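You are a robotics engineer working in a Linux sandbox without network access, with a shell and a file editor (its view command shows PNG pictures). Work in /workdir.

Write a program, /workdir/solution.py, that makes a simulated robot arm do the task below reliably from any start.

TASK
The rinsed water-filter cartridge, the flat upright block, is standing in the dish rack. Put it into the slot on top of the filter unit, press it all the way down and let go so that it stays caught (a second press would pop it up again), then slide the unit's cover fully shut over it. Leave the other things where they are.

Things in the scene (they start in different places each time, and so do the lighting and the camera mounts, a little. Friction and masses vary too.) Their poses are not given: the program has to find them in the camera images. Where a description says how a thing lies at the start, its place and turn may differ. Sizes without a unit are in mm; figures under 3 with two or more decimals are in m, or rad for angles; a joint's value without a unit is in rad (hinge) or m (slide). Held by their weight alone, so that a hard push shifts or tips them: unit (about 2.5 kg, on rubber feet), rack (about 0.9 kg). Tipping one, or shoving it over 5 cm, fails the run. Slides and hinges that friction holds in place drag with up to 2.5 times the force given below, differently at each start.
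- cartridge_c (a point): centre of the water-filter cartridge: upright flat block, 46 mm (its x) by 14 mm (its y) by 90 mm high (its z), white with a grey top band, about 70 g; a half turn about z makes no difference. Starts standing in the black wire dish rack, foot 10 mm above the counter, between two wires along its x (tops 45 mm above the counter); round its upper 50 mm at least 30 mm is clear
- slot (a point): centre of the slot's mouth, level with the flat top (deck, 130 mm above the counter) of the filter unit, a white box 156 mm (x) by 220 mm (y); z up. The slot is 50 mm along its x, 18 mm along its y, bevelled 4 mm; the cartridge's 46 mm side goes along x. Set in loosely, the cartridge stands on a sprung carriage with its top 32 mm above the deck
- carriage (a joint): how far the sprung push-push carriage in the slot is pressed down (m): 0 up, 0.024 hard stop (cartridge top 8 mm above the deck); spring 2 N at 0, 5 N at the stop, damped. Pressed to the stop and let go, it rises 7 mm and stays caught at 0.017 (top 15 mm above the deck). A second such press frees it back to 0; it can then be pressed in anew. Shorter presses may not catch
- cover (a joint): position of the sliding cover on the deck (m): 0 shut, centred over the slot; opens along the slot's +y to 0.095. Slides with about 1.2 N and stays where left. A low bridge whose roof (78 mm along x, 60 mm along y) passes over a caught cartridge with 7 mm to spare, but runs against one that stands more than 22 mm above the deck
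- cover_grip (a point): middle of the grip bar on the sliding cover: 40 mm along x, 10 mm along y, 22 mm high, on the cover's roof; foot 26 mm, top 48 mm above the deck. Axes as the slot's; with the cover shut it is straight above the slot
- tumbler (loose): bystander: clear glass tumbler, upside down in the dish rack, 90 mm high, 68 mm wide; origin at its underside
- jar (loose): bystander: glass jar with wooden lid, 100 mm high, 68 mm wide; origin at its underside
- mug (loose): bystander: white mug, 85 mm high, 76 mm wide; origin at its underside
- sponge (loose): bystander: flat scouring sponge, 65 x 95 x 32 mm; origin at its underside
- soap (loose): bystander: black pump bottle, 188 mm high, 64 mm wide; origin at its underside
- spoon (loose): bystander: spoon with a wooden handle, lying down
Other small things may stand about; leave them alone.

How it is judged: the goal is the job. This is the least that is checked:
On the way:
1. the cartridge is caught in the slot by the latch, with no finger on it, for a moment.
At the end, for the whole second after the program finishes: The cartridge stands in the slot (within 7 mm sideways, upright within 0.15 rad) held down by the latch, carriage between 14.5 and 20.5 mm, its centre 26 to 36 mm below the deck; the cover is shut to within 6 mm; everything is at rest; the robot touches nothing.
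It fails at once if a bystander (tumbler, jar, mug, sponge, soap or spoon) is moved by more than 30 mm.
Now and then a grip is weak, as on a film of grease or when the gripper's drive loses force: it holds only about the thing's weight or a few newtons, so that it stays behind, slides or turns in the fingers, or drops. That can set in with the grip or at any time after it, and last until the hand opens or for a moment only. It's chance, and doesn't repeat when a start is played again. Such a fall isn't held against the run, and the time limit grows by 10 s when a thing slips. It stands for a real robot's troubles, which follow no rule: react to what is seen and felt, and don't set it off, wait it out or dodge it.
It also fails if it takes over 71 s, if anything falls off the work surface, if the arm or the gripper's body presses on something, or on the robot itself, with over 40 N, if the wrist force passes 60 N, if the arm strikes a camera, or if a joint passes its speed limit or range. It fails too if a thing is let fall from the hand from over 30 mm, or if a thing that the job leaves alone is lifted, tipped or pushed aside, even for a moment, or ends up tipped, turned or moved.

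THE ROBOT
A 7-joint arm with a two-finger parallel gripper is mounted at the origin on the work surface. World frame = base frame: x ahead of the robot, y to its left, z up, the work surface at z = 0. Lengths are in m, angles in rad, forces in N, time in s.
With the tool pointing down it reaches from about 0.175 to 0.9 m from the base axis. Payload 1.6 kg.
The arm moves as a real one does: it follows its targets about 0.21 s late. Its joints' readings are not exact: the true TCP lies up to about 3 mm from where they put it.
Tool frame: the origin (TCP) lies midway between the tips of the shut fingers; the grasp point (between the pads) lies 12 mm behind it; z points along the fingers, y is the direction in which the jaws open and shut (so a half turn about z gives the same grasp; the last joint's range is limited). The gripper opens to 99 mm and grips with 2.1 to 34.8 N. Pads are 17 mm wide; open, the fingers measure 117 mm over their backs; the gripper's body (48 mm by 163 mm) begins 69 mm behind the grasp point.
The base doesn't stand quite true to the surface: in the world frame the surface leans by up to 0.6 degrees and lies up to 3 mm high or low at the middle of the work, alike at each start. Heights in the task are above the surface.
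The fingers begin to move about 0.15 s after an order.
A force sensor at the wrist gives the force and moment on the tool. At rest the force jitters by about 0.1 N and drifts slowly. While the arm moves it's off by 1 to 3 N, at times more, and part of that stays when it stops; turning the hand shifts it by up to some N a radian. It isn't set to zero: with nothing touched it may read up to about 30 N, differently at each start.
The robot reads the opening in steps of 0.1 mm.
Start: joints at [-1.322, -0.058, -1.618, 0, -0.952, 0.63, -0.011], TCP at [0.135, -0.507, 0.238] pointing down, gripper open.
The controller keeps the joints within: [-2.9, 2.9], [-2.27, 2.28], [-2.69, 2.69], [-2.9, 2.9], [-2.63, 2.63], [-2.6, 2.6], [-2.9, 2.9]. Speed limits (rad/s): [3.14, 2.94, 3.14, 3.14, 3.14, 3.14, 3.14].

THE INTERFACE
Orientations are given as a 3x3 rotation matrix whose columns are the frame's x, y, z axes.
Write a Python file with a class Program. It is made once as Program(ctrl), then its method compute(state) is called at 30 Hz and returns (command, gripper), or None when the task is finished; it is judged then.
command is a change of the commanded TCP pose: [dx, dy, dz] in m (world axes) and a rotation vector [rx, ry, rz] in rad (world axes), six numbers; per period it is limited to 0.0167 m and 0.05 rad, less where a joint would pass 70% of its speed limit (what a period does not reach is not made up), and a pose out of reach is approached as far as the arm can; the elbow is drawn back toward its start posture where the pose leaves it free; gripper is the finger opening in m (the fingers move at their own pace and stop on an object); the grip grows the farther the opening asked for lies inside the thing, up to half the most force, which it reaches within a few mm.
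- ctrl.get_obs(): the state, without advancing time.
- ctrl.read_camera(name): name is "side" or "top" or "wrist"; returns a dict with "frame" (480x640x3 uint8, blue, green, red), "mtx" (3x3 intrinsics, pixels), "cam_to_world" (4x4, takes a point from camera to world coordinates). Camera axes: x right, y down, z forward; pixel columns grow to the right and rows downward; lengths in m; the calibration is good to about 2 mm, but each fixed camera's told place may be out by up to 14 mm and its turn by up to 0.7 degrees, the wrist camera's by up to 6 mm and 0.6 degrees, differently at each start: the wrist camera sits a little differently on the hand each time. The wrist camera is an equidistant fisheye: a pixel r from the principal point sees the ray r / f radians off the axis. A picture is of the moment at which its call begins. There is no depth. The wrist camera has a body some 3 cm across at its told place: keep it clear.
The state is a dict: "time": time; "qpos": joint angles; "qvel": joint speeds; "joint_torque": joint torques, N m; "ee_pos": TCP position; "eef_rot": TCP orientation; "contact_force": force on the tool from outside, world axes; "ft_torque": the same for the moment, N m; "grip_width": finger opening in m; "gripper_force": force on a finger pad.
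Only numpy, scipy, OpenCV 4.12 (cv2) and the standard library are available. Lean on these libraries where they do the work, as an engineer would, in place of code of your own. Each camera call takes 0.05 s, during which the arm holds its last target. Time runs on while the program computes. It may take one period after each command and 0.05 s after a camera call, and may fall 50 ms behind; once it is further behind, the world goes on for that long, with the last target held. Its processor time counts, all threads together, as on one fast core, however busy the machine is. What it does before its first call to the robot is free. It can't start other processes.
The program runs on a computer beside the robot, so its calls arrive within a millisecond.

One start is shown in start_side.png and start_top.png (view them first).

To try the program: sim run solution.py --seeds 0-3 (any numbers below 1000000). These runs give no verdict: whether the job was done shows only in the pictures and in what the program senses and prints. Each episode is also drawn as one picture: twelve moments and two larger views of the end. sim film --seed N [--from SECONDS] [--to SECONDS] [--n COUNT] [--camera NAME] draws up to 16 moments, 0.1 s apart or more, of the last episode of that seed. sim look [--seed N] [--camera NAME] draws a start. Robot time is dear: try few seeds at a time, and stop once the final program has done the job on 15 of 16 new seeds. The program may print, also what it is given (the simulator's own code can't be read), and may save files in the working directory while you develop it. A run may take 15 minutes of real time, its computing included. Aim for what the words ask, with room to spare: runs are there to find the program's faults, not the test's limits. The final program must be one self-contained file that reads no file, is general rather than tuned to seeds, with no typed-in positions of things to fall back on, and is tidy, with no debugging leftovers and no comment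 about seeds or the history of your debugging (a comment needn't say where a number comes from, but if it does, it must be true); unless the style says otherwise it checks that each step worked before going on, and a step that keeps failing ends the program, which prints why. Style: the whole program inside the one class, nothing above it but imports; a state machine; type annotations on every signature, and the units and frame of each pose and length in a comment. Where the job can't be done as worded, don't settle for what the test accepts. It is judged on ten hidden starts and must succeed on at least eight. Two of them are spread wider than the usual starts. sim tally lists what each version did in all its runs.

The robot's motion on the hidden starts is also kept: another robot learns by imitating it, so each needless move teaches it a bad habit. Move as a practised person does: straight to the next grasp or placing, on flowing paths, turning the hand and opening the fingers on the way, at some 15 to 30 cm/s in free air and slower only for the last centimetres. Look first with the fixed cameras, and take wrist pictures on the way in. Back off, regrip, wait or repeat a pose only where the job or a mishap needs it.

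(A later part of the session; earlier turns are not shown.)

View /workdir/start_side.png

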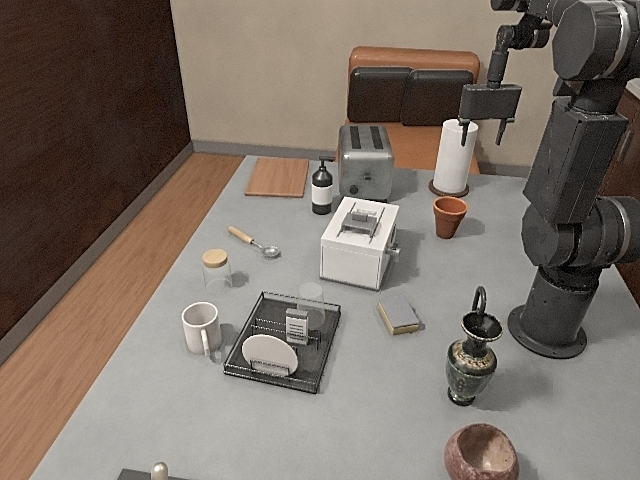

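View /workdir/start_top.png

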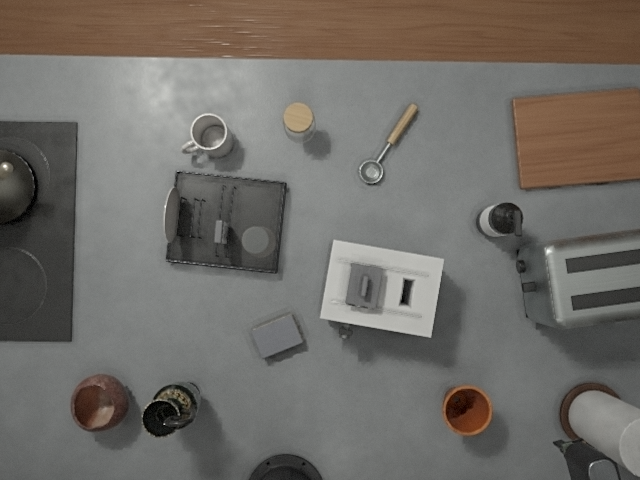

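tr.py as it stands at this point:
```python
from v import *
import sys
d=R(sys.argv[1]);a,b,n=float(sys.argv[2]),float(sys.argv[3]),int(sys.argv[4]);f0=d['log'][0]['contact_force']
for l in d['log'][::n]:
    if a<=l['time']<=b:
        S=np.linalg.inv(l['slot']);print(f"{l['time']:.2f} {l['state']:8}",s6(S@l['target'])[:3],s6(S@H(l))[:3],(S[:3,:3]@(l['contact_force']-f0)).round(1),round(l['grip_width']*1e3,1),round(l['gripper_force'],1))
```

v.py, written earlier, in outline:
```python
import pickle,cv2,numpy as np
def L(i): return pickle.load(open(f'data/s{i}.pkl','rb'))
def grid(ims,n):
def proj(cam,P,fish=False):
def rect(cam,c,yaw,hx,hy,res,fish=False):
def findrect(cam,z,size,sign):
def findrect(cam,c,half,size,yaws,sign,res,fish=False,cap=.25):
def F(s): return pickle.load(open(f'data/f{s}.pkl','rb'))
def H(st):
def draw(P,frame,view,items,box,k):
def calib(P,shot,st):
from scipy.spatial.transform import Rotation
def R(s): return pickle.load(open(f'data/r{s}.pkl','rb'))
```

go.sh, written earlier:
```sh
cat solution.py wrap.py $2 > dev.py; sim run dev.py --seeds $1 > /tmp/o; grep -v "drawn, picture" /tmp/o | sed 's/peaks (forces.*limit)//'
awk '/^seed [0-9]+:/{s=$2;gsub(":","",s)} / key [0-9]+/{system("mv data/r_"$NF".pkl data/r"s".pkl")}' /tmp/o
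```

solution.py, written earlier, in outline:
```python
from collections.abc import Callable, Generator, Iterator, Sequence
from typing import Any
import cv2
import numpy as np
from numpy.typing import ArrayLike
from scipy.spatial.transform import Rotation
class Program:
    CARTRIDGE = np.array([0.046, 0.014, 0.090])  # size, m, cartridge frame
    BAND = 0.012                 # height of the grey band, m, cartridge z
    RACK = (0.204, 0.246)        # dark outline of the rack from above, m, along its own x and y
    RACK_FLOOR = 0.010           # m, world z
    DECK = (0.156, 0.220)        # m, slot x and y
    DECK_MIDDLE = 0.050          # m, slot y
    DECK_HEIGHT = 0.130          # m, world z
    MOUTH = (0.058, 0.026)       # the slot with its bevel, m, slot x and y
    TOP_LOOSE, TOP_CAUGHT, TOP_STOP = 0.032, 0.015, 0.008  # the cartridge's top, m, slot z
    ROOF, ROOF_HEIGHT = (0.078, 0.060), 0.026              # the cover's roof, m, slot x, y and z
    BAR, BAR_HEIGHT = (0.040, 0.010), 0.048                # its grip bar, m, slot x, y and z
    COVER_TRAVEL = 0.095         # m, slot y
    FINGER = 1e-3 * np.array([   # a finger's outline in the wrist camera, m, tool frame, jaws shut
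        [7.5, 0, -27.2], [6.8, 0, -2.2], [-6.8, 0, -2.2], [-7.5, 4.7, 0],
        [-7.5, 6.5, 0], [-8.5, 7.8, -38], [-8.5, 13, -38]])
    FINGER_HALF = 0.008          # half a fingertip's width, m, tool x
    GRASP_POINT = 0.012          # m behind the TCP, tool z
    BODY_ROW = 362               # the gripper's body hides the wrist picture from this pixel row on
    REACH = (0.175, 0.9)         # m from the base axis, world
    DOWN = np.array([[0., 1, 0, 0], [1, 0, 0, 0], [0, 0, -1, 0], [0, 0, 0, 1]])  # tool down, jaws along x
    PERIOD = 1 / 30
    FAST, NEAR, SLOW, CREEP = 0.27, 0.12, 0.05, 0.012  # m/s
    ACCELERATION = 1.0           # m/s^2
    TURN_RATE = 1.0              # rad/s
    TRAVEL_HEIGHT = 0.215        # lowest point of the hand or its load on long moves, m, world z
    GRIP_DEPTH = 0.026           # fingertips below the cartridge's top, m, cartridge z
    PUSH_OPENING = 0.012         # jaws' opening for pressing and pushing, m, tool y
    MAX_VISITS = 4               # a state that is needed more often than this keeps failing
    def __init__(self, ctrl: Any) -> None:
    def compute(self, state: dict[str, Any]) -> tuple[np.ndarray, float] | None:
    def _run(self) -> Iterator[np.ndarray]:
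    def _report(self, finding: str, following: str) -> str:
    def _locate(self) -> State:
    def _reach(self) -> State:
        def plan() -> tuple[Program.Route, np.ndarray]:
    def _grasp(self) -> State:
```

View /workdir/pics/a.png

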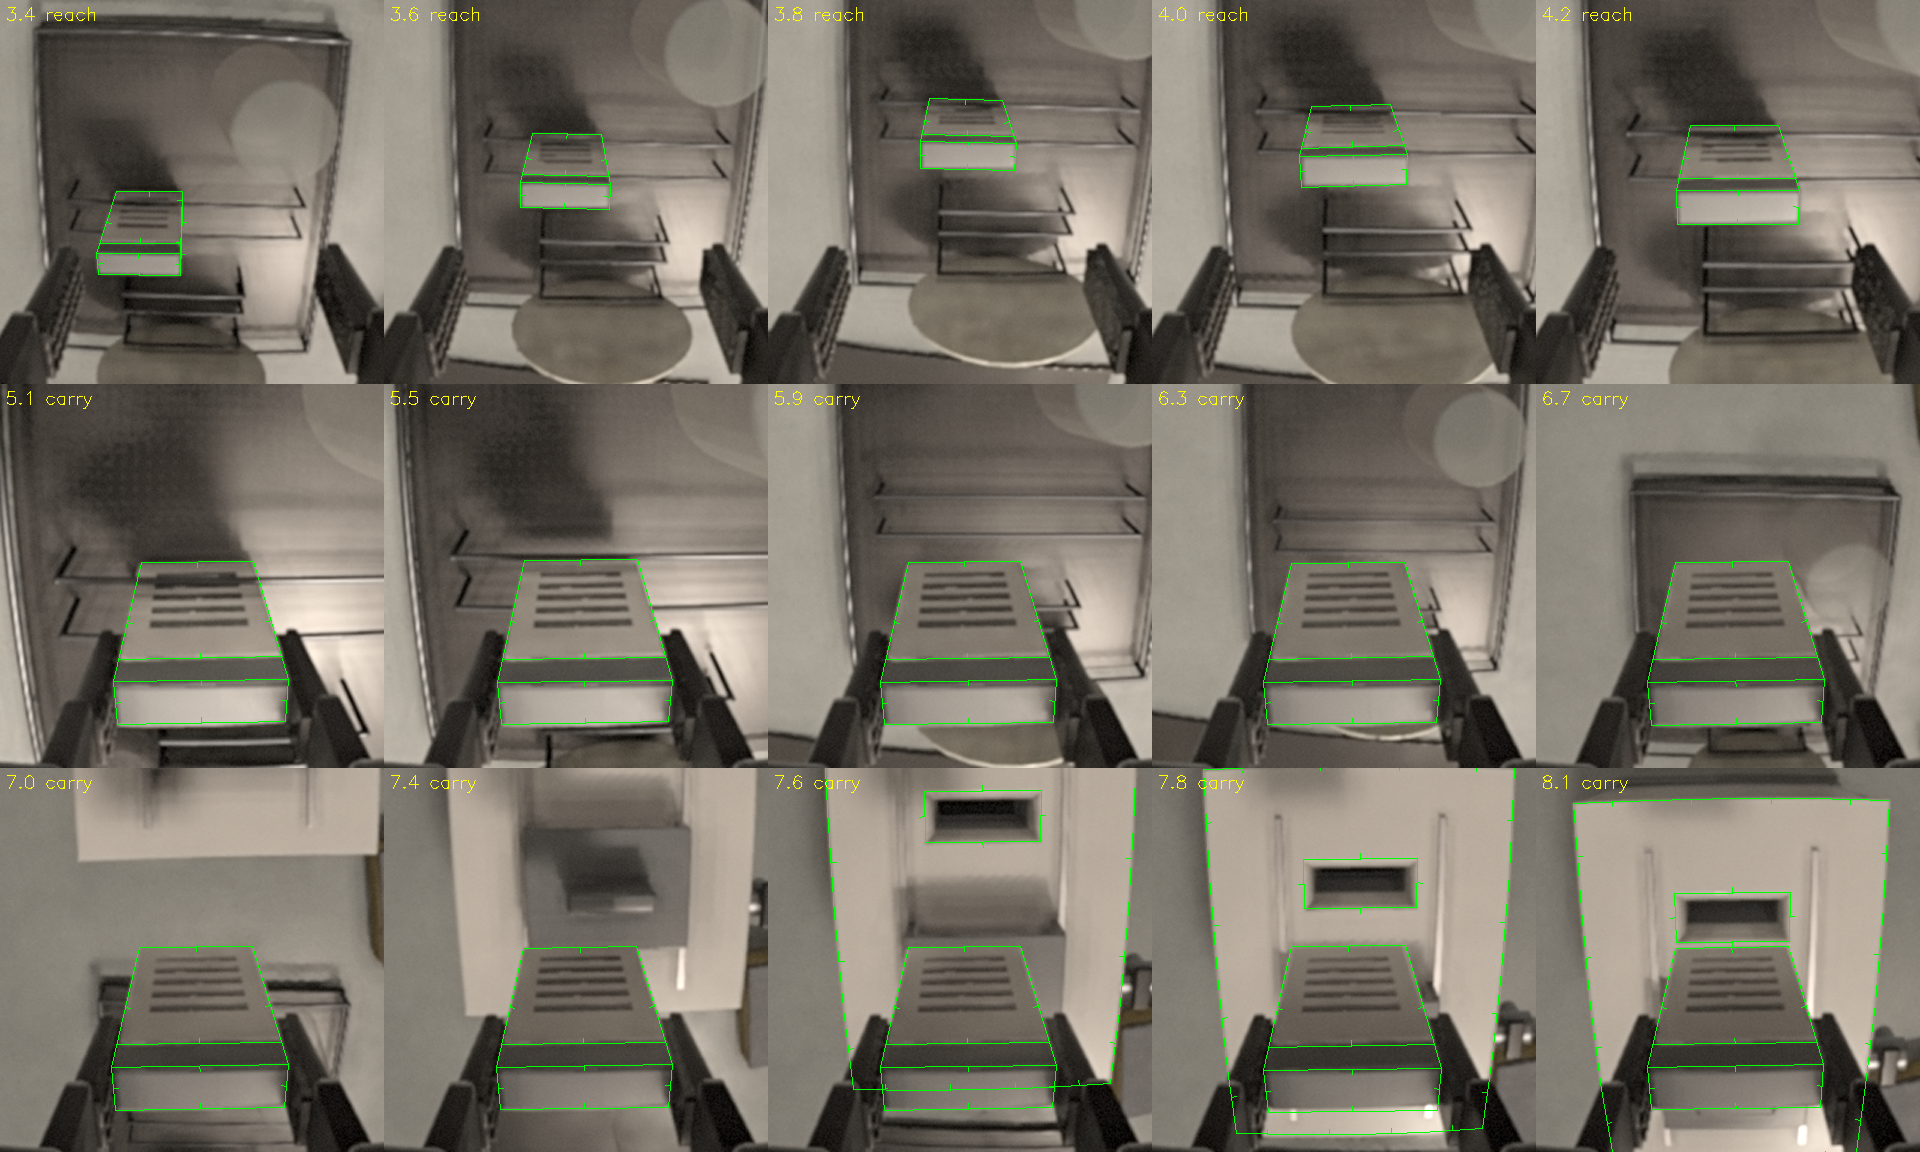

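```bash
cd /workdir; python3 tr.py 0 8.85 30 1; cat > a2.py <<'E'
from v import *
from solution import Program
P=Program(None);d=R(0);l=d['log'][-1];A=[]
print(l['ft_torque']-d['log'][-8]['ft_torque'])
for sh in (d['pics'][-1]['shot'],d['end']['wrist']):
    v=P._view(sh,True);v['pose']=v['pose']@d['mount']
    A.append(draw(P,sh['frame'],v,[(P._unit_edges(),l['slot'],(0,255,0))],(170,130,320,250),3))
    A.append(draw(P,sh['frame'],v,[],(250,230,160,125),6))
cv2.imwrite('pics/a.png',grid(A,2))
E
python3 a2.py
```

View /workdir/pics/a.png

```text
8.87 insert   [-0.5  0.1 52.4] [-0.4 -0.1 64.1] [-0.1  0.1 -1. ] 45.9 17.4
8.90 insert   [-0.5  0.1 50.7] [-0.4 -0.1 62.4] [-0.  -0.2 -0.9] 45.9 17.4
8.93 insert   [-0.5  0.1 49. ] [-0.4 -0.1 60.7] [-0.5  0.1 -0.6] 45.9 17.4
8.97 insert   [-0.5  0.1 47.4] [-0.4 -0.1 59. ] [-0.3 -0.4 -0.3] 45.9 17.4
9.00 insert   [-0.5  0.1 47.4] [-0.4 -0.1 57.8] [-2.   1.9 22.2] 45.9 17.3
[0.2093 0.6139 0.0023]
```

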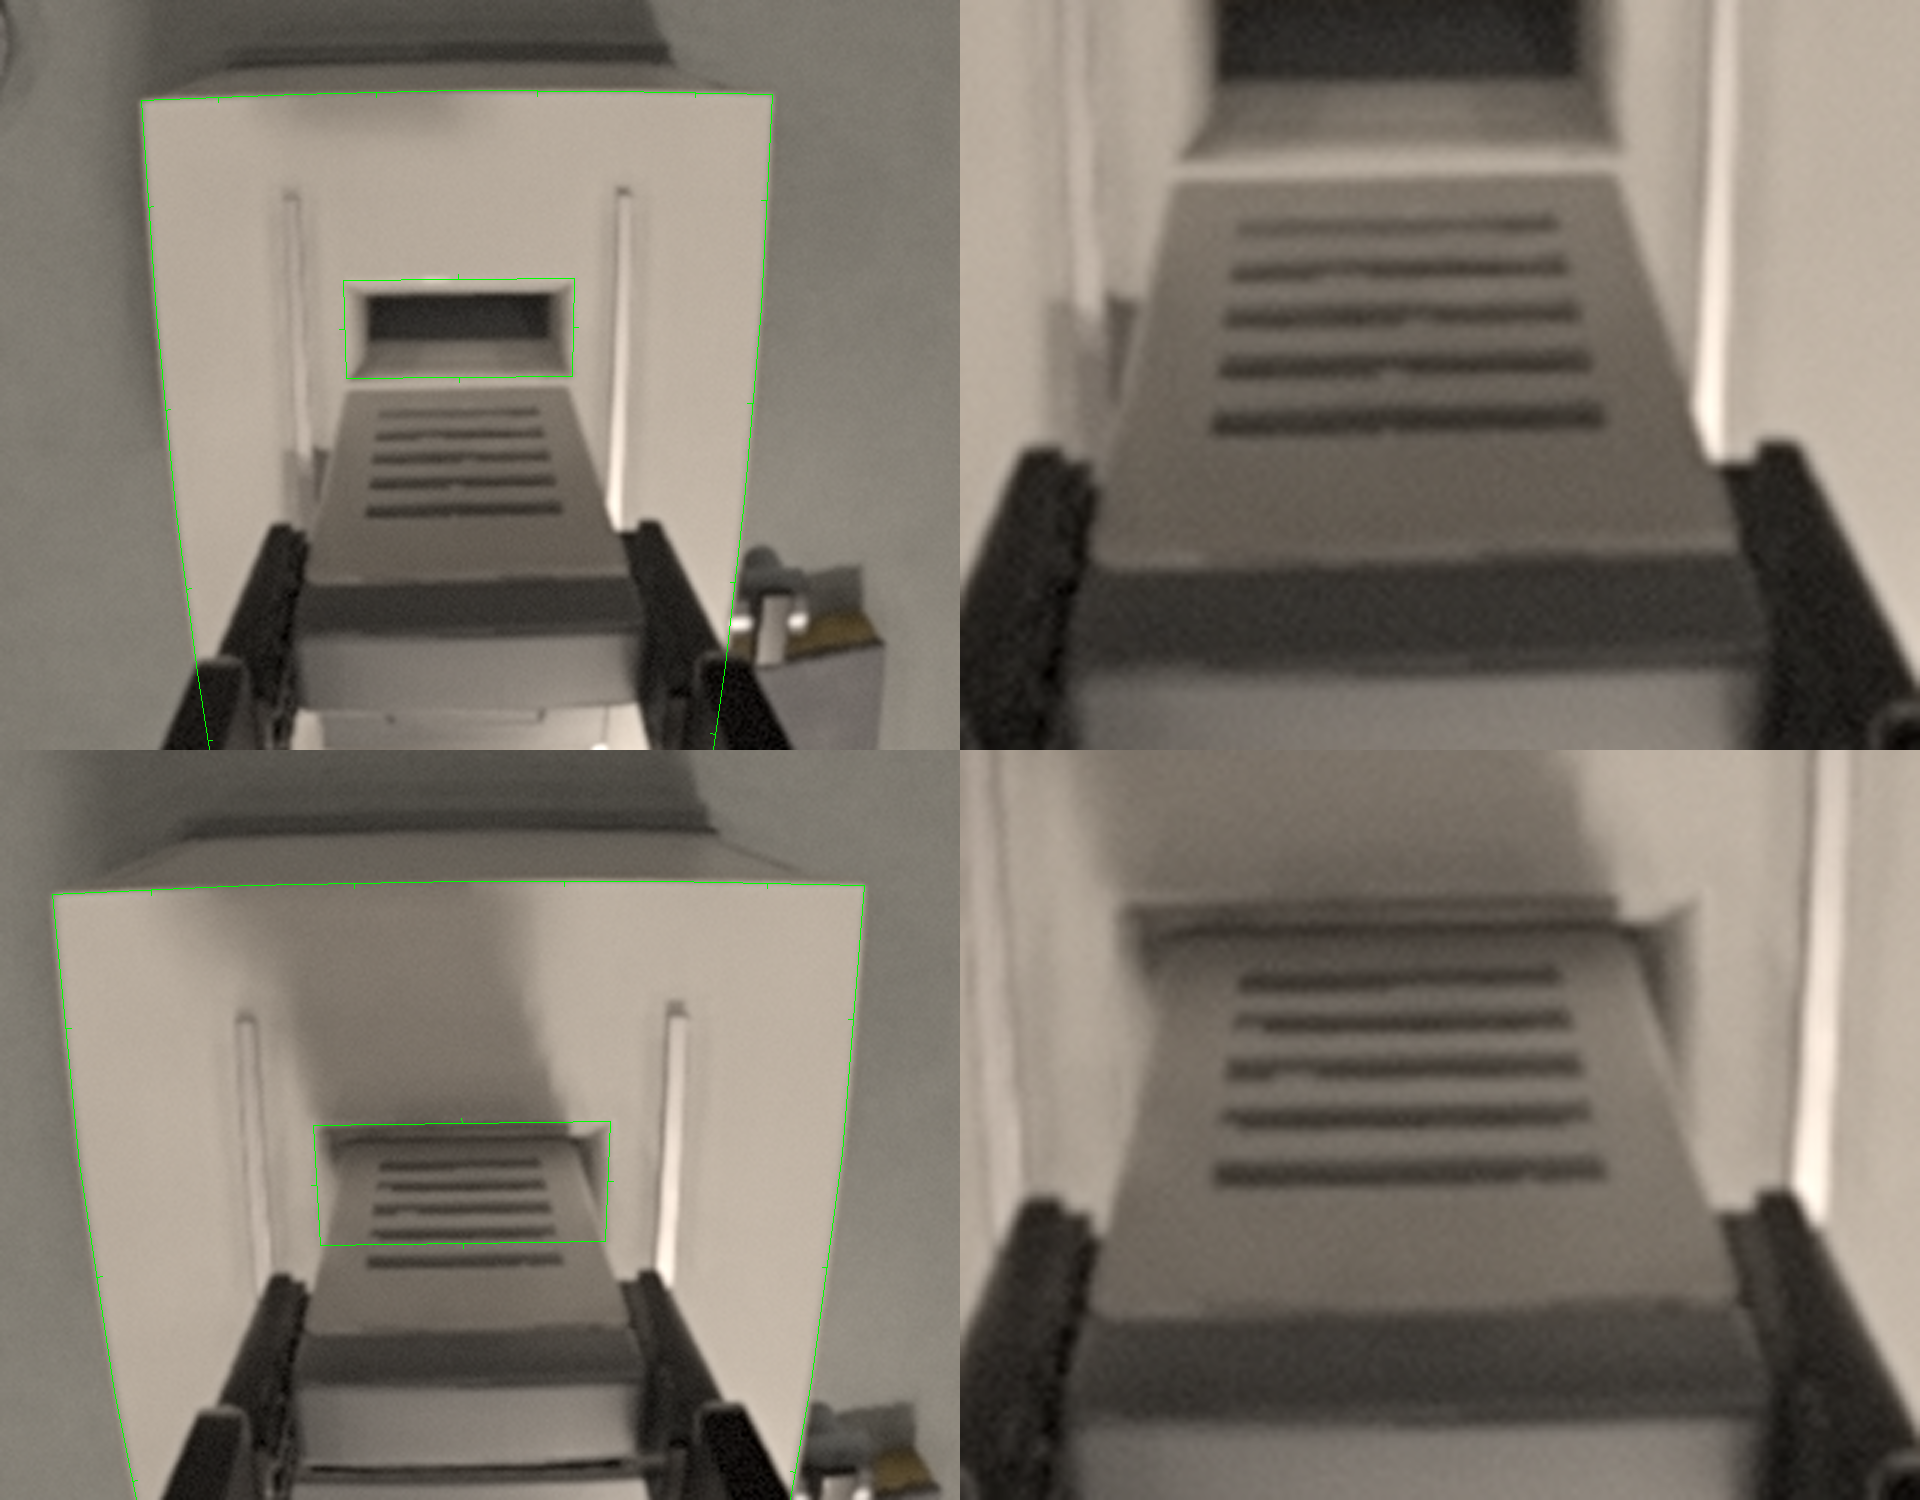

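```bash
cd /workdir; cat > probe.py <<'E'
W=Program
class Program(W):
    def mv(s,off,h,v):
        def plan():
            g=s._over_slot(h);return [(g[:3,3]+s._slot[:3,:3]@off,v,0)],g
        return s._travel(plan)
    def foot(s): return ((np.linalg.inv(s._slot)@s._hand()@s._held@s._pose((0,0,-.045)))[:3,3]*1e3).round(2)
    def _insert(s):
        yield from s._hold(.4)
        f0=s._force.copy();m=0
        for c in s.mv(np.zeros(3),-.014,.015):
            yield c
            if np.linalg.norm(s._force-f0)>2.5: print('hit',s.foot(),(s._force-f0).round(1))
        yield from s._hold(.4); s._look()
        for d in ((1,0,0),(-1,0,0),(0,1,0),(0,-1,0)):
            d=np.array(d,float);f0=s._force.copy();t0=s._obs['ft_torque']
            for c in s.mv(d*.006,-.014,.003):
                yield c
                if (s._force-f0)@d<-1.2: break
            print(d,s.foot(),(s._force-f0).round(1),(s._obs['ft_torque']-t0).round(3))
            yield from s.mv(np.zeros(3),-.014,.02); yield from s._hold(.4)
        yield from s.mv(np.zeros(3),-.058,.04)
        yield from s._hold(.2)
        return 'press'
E
sh go.sh 0-2 probe.py; python3 tr.py 0 19 40 2
```

```text
seed 0: ran (27.23 s, 0.08 s of it while the program computed)
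  : {'wrist_N': 25.77, 'joint_speed': 0.27}
  printed:
    hit [-0.04 -0.23 -4.25] [-0.5  0.1  3.2]
    hit [ 0.02 -0.25 -4.36] [-1.1  0.4  6.2]
    hit [ 0.03 -0.27 -4.37] [-1.4  0.6  7.9]
    hit [ 0.06 -0.3  -4.41] [-1.9  0.7  9.7]
    hit [ 0.09 -0.32 -4.48] [-2.4  1.  12.1]
    hit [ 0.12 -0.34 -4.55] [-2.8  1.3 14.4]
    hit [ 0.14 -0.36 -4.61] [-3.4  1.4 16.8]
    hit [ 0.17 -0.39 -4.67] [-3.9  1.7 19.1]
    hit [ 0.23 -0.42 -4.74] [-4.4  1.7 20.5]
    hit [ 0.4  -0.5  -4.82] [-4.6  1.7 22.8]
    hit [ 0.59 -0.59 -4.93] [-5.2  2.  25. ]
    hit [ 0.87 -0.71 -5.09] [-4.9  1.9 15.4]
    hit [ 1.68 -0.89 -6.37] [-2.3  2.4  8.5]
    hit [ 1.3  -0.58 -8.25] [-1.3  2.2  4.2]
    [1. 0. 0.] [  2.16  -0.03 -14.02] [-1.4 -0.4  0.3] [-0.147  0.377  0.015]
    [-1.  0.  0.] [ -1.91  -0.24 -13.84] [ 1.3  0.  -0.4] [ 0.001 -0.401 -0.004]
    [0. 1. 0.] [  0.06   4.07 -13.92] [ 0.3 -1.2 -0.2] [-0.338 -0.03  -0.009]
    [ 0. -1.  0.] [ -0.12  -0.37 -14.  ] [-0.3  1.3  0.3] [ 0.321  0.027 -0.026]
    locate@0.0 reach@0.0 grasp@4.8 carry@5.1 insert@8.2 press@19.8 check_latch@21.8 shut@22.5 check_cover@24.9 key 193086
seed 1: ran (25.31 s, 0.07 s of it while the program computed)
  : {'wrist_N': 32.86, 'joint_speed': 0.3}
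  printed:
    hit [ 0.04 -0.02 -6.72] [-0.5  0.3  3.3]
    hit [ 0.09 -0.   -6.76] [-1.3  0.5  6.4]
    hit [ 0.09 -0.   -6.76] [-1.7  0.6  7.9]
    hit [ 0.11  0.01 -6.78] [-2.1  0.9  9.6]
    hit [ 0.14  0.03 -6.82] [-2.6  1.  11.9]
    hit [ 0.16  0.04 -6.86] [-3.3  1.2 14.3]
    hit [ 0.19  0.05 -6.89] [-3.9  1.5 16.6]
    hit [ 0.25  0.07 -6.94] [-4.1  1.6 18.4]
    hit [ 0.38  0.11 -7.  ] [-4.7  1.9 20.4]
    [1. 0. 0.] [ 1.35  0.65 -7.47] [-1.3  0.2  1.1] [ 0.057  0.316 -0.011]
    [-1.  0.  0.] [ 1.65  0.73 -7.48] [ 1.4 -0.2 -0.6] [-0.038 -0.287  0.016]
    [0. 1. 0.] [ 1.58  5.64 -9.18] [ 2.3 -0.3 -7.5] [-0.12  -0.612 -0.004]
    [ 0. -1.  0.] [ 2.99 -1.85 -9.08] [ 0.4 -1.4 -1.2] [-0.266 -0.115  0.018]
    locate@0.0 reach@0.0 grasp@3.3 carry@3.6 insert@6.3 press@18.3 check_latch@19.9 shut@20.5 check_cover@23.0 key 692380
seed 2: ran (25.09 s, 0.07 s of it while the program computed)
  : {'wrist_N': 38.88, 'joint_speed': 0.34}
  printed:
    hit [ 0.07 -0.12 -4.42] [-0.5  0.4  4.2]
    hit [ 0.1  -0.1  -4.43] [-1.1  0.9  6.5]
    hit [ 0.1  -0.08 -4.44] [-1.5  1.   8. ]
    hit [ 0.12 -0.09 -4.48] [-1.9  1.3 10. ]
    hit [ 0.15 -0.08 -4.52] [-2.4  1.7 12.4]
    hit [ 0.17 -0.07 -4.55] [-2.9  2.1 14.7]
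    hit [ 0.19 -0.07 -4.58] [-3.3  2.3 16.7]
    hit [ 0.21 -0.06 -4.61] [-3.7  2.5 18.7]
    hit [ 0.31 -0.06 -4.66] [-3.9  2.5 20.1]
    hit [ 0.42 -0.05 -4.72] [-4.2  2.9 22.1]
    hit [ 0.53 -0.04 -4.78] [-4.7  3.2 24. ]
    hit [ 0.64 -0.04 -4.83] [-4.9  3.3 25.6]
    hit [ 0.75 -0.03 -4.89] [-5.2  3.4 27.2]
    hit [ 0.85 -0.02 -4.95] [-5.7  3.7 28. ]
    [1. 0. 0.] [ 1.51  0.21 -5.36] [-1.3  0.6  1.1] [ 0.15   0.294 -0.024]
    [-1.  0.  0.] [ 1.47  0.24 -5.42] [ 1.2 -0.4 -0.9] [-0.102 -0.254  0.006]
    [0. 1. 0.] [ 1.49  2.22 -6.09] [ 0.8 -1.2 -5.4] [-0.305 -0.267  0.025]
    [ 0. -1.  0.] [ 1.45 -3.59 -6.92] [ 0.7 -1.4 -2.8] [-0.25  -0.291  0.054]
    locate@0.0 reach@0.0 grasp@4.0 carry@4.4 insert@7.3 press@18.1 check_latch@19.7 shut@20.3 check_cover@22.8 key 36522
3 run
19.05 insert   [-0.5  0.1 23.3] [-0.5 -0.1 32.4] [ 0.2  0.5 -0.5] 45.9 17.4
19.12 insert   [-0.5  0.1 20.6] [-0.5 -0.1 29.8] [-0.   0.8 -0.1] 45.9 17.4
19.18 insert   [-0.5  0.1 17.9] [-0.5 -0.1 27.2] [-0.3  0.8 -0.2] 45.9 17.4
19.25 insert   [-0.5  0.1 15.3] [-0.5 -0.1 24.5] [-0.3  1.  -0.4] 45.9 17.4
19.32 insert   [-0.5  0.1 12.6] [-0.5 -0.1 21.9] [-0.1  0.8 -0.6] 45.9 17.4
19.38 insert   [-0.5  0.1  9.9] [-0.5 -0.1 19.2] [-0.1  1.  -0.6] 45.9 17.4
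19.45 insert   [-0.5  0.1  7.3] [-0.5 -0.1 16.6] [-0.1  1.2 -0.3] 45.9 17.4
19.52 insert   [-0.5  0.1  4.6] [-0.5 -0.  13.9] [ 0.2  0.8 -0.1] 45.9 17.4
19.58 insert   [-0.5  0.1  4.6] [-0.5 -0.  11.2] [ 0.4  1.  -0.5] 45.9 17.4
19.65 insert   [-0.5  0.1  4.6] [-0.5 -0.   8.6] [ 0.1  1.  -0.4] 45.9 17.4
19.72 insert   [-0.5  0.1  4.6] [-0.6 -0.   6.6] [-0.1  0.4 -0.5] 45.9 17.4
19.78 press    [-0.5  0.1  4.6] [-0.7 -0.   5.4] [ 0.3  0.5 -0.6] 45.9 17.4
19.85 press    [-0.5  0.1  4.6] [-0.6 -0.   5. ] [-0.1  0.8 -0.6] 45.9 17.4
19.92 press    [-0.4  0.1  7.9] [-0.6 -0.1  5. ] [ 0.  -0.1  0. ] 46.9 0.0
19.98 press    [-0.3  0.  15.7] [-0.2 -0.3  5. ] [-0.  -0.   0.2] 53.5 0.0
20.05 press    [-0.2  0.  26.5] [-0.3 -0.2  5.3] [ 0.  -0.1 -0.6] 55.4 0.0
20.12 press    [-0.1  0.  34.9] [-0.9  0.3  7.9] [ 0.1 -0.  -0.6] 55.9 0.0
20.18 press    [-0.   0.  40.3] [-1.   0.4 13.9] [-0.1 -0.1 -0.4] 56.0 0.0
20.25 press    [-0.   0.  41.8] [-0.2 -0.1 22.4] [-0.1  0.  -0.1] 56.0 0.0
20.32 press    [-0.   0.  41.8] [ 0.8 -0.6 30.9] [0.5 0.  0.4] 56.0 0.0
20.38 press    [-0.   0.  41.8] [ 1.4 -0.8 37.1] [ 0.4 -0.1  0.6] 56.0 0.0
20.45 press    [-0.   0.  41.8] [ 1.2 -0.8 40.2] [0.2 0.2 0.4] 56.0 0.0
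20.52 press    [-0.   0.  41.8] [ 0.6 -0.4 41.1] [ 0.  -0.   0.2] 50.2 0.0
20.58 press    [-0.  0. 39.] [ 0.1 -0.2 41.2] [ 0.3  0.1 -0. ] 35.3 0.0
20.65 press    [-0.   0.  35.7] [-0.1 -0.1 41.2] [0.3 0.1 0.1] 19.5 0.0
20.72 press    [-0.   0.  32.4] [-0.2 -0.  40.9] [0.2 0.  0.2] 13.9 0.0
20.78 press    [-0.  0. 29.] [-0.  -0.1 39.6] [-0.2 -0.1  0.3] 12.5 0.0
20.85 press    [-0.   0.  25.7] [ 0.1 -0.2 37.1] [ 0.1 -0.2  0.6] 12.1 0.0
20.92 press    [-0.   0.  22.3] [-0.1 -0.1 33.7] [-0.3  0.  -0.3] 12.1 0.0
20.98 press    [-0.  0. 19.] [-0.2 -0.  30.4] [ 0.1 -0.4  2.7] 12.0 1.0
21.05 press    [-0.   0.  15.7] [-0.  -0.1 27.3] [-0.4  0.1  2.7] 12.0 1.3
21.12 press    [-0.   0.  12.3] [ 0.1 -0.2 24.2] [0.1 0.3 3.1] 12.0 1.5
21.18 press    [-0.   0.  10.8] [ 0.1 -0.2 21. ] [-0.3  0.2  3.9] 12.0 1.8
21.25 press    [-0.  0. 10.] [ 0.1 -0.2 17.7] [0.2 0.  4.1] 12.0 1.9
21.32 press    [-0.   0.   9.1] [ 0.1 -0.2 14.7] [-0.2  0.5  3.5] 12.0 1.9
21.38 press    [-0.   0.   8.3] [ 0.  -0.1 12.5] [-0.   0.3  3.5] 12.0 1.8
21.45 press    [-0.   0.   7.5] [ 0.1 -0.1 11.1] [0.1 0.1 4.4] 12.0 2.2
21.52 press    [-0.   0.   6.7] [ 0.1 -0.2 10.1] [-0.2  0.1  4.4] 12.0 2.1
21.58 press    [-0.   0.   5.9] [ 0.2 -0.2  9.3] [-0.3  0.3  4.3] 12.0 2.2
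21.65 press    [-0.   0.   5.1] [ 0.2 -0.2  8.4] [-0.1  0.5  4.5] 12.0 2.2
21.72 press    [-0.   0.   4.3] [ 0.2 -0.2  7.5] [0.  0.1 4.7] 12.0 2.3
21.78 press    [-0.   0.   3.5] [ 0.3 -0.2  6.9] [-0.5  0.3 12.3] 12.0 6.1
21.85 check_latch [-0.   0.   5.9] [ 0.5 -0.4  6.8] [-1.4  0.2 13.6] 12.0 6.6
21.92 check_latch [-0.   0.   9.3] [ 0.6 -0.4  6.8] [-2.1  0.8 15.7] 12.0 7.7
21.98 check_latch [-0.   0.  12.6] [ 0.6 -0.4  6.8] [-2.   0.8 15.1] 12.0 7.5
22.05 check_latch [-0.   0.  15.9] [ 0.5 -0.4  7.1] [-0.9  0.3  6. ] 12.0 2.9
22.12 check_latch [ 0.  -0.  22.6] [-0.1 -0.1  7.7] [0.5 0.  2. ] 12.0 1.1
22.18 check_latch [ 0.  -0.  33.7] [-0.3  0.1  9.8] [0.9 0.2 0.1] 12.0 0.4
22.25 check_latch [ 0.  -0.  44.9] [-1.   0.4 13.7] [-0.4  0.  -0.4] 12.0 0.0
22.32 check_latch [ 0.  -0.  53.1] [-1.3  0.5 20.2] [ 0.3  0.7 -0.3] 12.0 0.0
22.38 check_latch [ 0.  -0.  58.4] [-0.7  0.3 29.5] [ 0.1  0.5 -0.4] 12.0 0.0
22.45 shut     [-0.   3.6 61.9] [ 0.2 -0.2 39.7] [0.1 0.5 0.3] 12.0 0.0
22.57 shut     [-0.  10.8 63.6] [ 1.2 -0.6 53.6] [ 0.1 -0.   1. ] 12.0 0.0
22.63 shut     [-0.  22.4 64.3] [ 0.9  0.1 57.6] [-0.3 -0.7  0.3] 12.0 0.0
22.70 shut     [-0.  38.3 64. ] [ 0.2  3.4 59.7] [ 0.  -0.4  0.1] 12.0 0.0
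22.77 shut     [-0.  56.3 63. ] [ 0.2 10.  61.4] [-0.1 -0.9  0.7] 12.0 0.0
22.83 shut     [-0.  73.1 62.2] [ 0.1 20.5 62.5] [ 0.7 -0.3 -0.1] 12.0 0.0
22.90 shut     [-0.  87.2 61.5] [ 0.1 34.2 62.8] [0.1 0.2 0.3] 12.0 0.0
22.97 shut     [-0.  98.5 60.9] [ 0.1 49.6 62.8] [-1.   0.2 -0.3] 12.0 0.0
23.03 shut     [ -0.  106.9  60.5] [ 0.1 65.  62.6] [-0.4  0.6  0.3] 12.0 0.0
23.10 shut     [ -0.  113.8  59.2] [ 0.1 79.  62.2] [-0.3  1.2  0.3] 12.0 0.0
23.17 shut     [  0.  117.7  54.7] [-0.  91.  61.8] [-0.4  0.9  0.1] 12.0 0.0
23.23 shut     [  0.  118.   47.6] [  0.1 100.8  61.1] [-0.1  0.7  0.4] 12.0 0.0
23.30 shut     [  0.  116.9  40.1] [  0.4 108.1  59.4] [0.3 0.6 0.9] 12.0 0.0
23.37 shut     [  0.  116.2  35.2] [  0.2 112.8  55.5] [0.3 0.8 0.8] 12.0 0.0
23.43 shut     [ -0.  114.8  33.2] [  0.1 114.9  49.9] [0.2 0.5 0.7] 12.0 0.0
23.50 shut     [ -0.  109.1  32.5] [ -0.4 115.5  43.6] [ 0.1  0.8 -0.4] 12.0 0.0
23.57 shut     [ -0.  101.1  32.6] [ -0.9 115.5  38.2] [ 0.6  0.3 -0.4] 12.0 0.0
23.63 shut     [-0.  93.1 32.7] [ -1.  113.7  34.9] [ 0.3  0.6 -0.4] 12.0 0.0
23.70 shut     [-0.  85.1 32.9] [ -0.7 109.3  33.5] [-0.4  0.6  0.1] 12.0 0.0
23.77 shut     [-0.  77.1 33. ] [ -0.6 103.2  32.8] [-0.   0.9  0.4] 12.0 0.0
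23.83 shut     [-0.  69.1 33.1] [-0.3 96.  32.8] [0.3 3.  0. ] 12.0 1.4
23.90 shut     [-0.  61.1 33.3] [-0.2 88.8 32.8] [ 0.5  3.4 -1.1] 12.0 1.5
23.97 shut     [-0.  53.1 33.4] [-0.1 81.  32.8] [ 0.5  2.8 -1.4] 12.0 1.5
24.03 shut     [-0.  45.1 33.5] [-0.  73.1 32.9] [-0.   3.2 -2.3] 12.0 1.5
24.10 shut     [-0.  37.1 33.7] [ 0.  65.2 32.9] [ 0.7  3.5 -2.8] 12.0 1.5
24.17 shut     [-0.  29.1 33.8] [ 0.1 57.2 33. ] [ 0.6  3.2 -2.5] 12.0 1.5
24.23 shut     [-0.  21.7 33.9] [ 0.1 49.2 33.2] [ 1.2  3.3 -2.6] 12.0 1.5
24.30 shut     [-0.  17.1 34. ] [ 0.1 41.2 33.4] [ 0.9  3.1 -2.8] 12.0 1.5
24.37 shut     [-0.  15.6 34. ] [ 0.1 33.3 33.6] [ 0.3  3.1 -2.5] 12.0 1.5
24.43 shut     [-0.  14.8 34. ] [ 0.2 26.3 33.7] [ 0.7  2.4 -2.4] 12.0 1.4
24.50 shut     [ 0. 14. 34.] [ 0.2 21.3 33.7] [ 0.8  2.2 -2.4] 12.0 1.4
24.57 shut     [ 0.  13.2 34. ] [ 0.2 18.2 33.7] [ 1.4  2.8 -2. ] 12.0 1.3
24.63 shut     [ 0.  12.4 34. ] [ 0.1 16.4 33.8] [ 1.1  2.9 -2.4] 12.0 1.3
24.70 shut     [ 0.  11.6 34. ] [ 0.  15.2 34. ] [ 0.7  2.9 -2.4] 12.0 1.3
24.77 shut     [ 0.  10.8 34. ] [-0.  14.2 34.2] [ 0.5  2.8 -2.4] 12.0 1.3
24.83 shut     [ 0. 10. 34.] [-0.1 13.7 34.2] [ 1.6  7.2 -1.8] 12.0 3.4
24.90 check_cover [ 0.  10.3 34.4] [-0.1 13.6 34.2] [ 1.4  8.6 -0.9] 12.0 4.2
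24.97 check_cover [ 0.  14.7 36.4] [-0.1 13.5 34.2] [ 1.3 10.5 -0.2] 12.0 5.1
25.03 check_cover [ 0.  19.1 41.9] [-0.1 13.2 34.2] [ 0.6  7.7 -2. ] 12.0 3.8
25.10 check_cover [ 0.  21.8 51.4] [-0.2 13.4 34.4] [ 0.6  4.5 -4.7] 12.0 2.2
25.17 check_cover [ 0.  21.4 64.1] [-0.4 13.7 36.3] [ 0.1 -0.4 -0.6] 12.0 0.0
25.23 check_cover [ 0.  20.2 75.1] [-0.6 15.8 41.4] [ 0.5 -0.8 -0.5] 12.0 0.0
25.30 check_cover [ 0.  19.3 83.3] [-0.6 17.9 49.9] [-0.2  0.  -0.2] 12.0 0.0
25.37 check_cover [ 0.  18.8 88.5] [ 0.1 18.5 60.7] [-0.2  0.1  0.5] 12.0 0.0
25.43 check_cover [ 0.  18.6 89.9] [ 1.  18.4 71.3] [-0.1  0.3  0.2] 12.0 0.0
25.50 check_cover [ 0.  18.6 89.9] [ 1.5 18.3 79.8] [0.4 0.1 0.4] 12.0 0.0
25.57 check_cover [ 0.  18.6 89.9] [ 1.5 18.3 85.2] [ 0.4 -0.3  0.1] 12.0 0.0
25.63 check_cover [ 0.  18.6 89.9] [ 1.1 18.4 87.7] [ 0.1 -0.1  0.4] 12.0 0.0
25.70 check_cover [ 0.  18.6 89.9] [ 0.4 18.5 88.4] [-0.1 -0.1  0.4] 12.0 0.0
```

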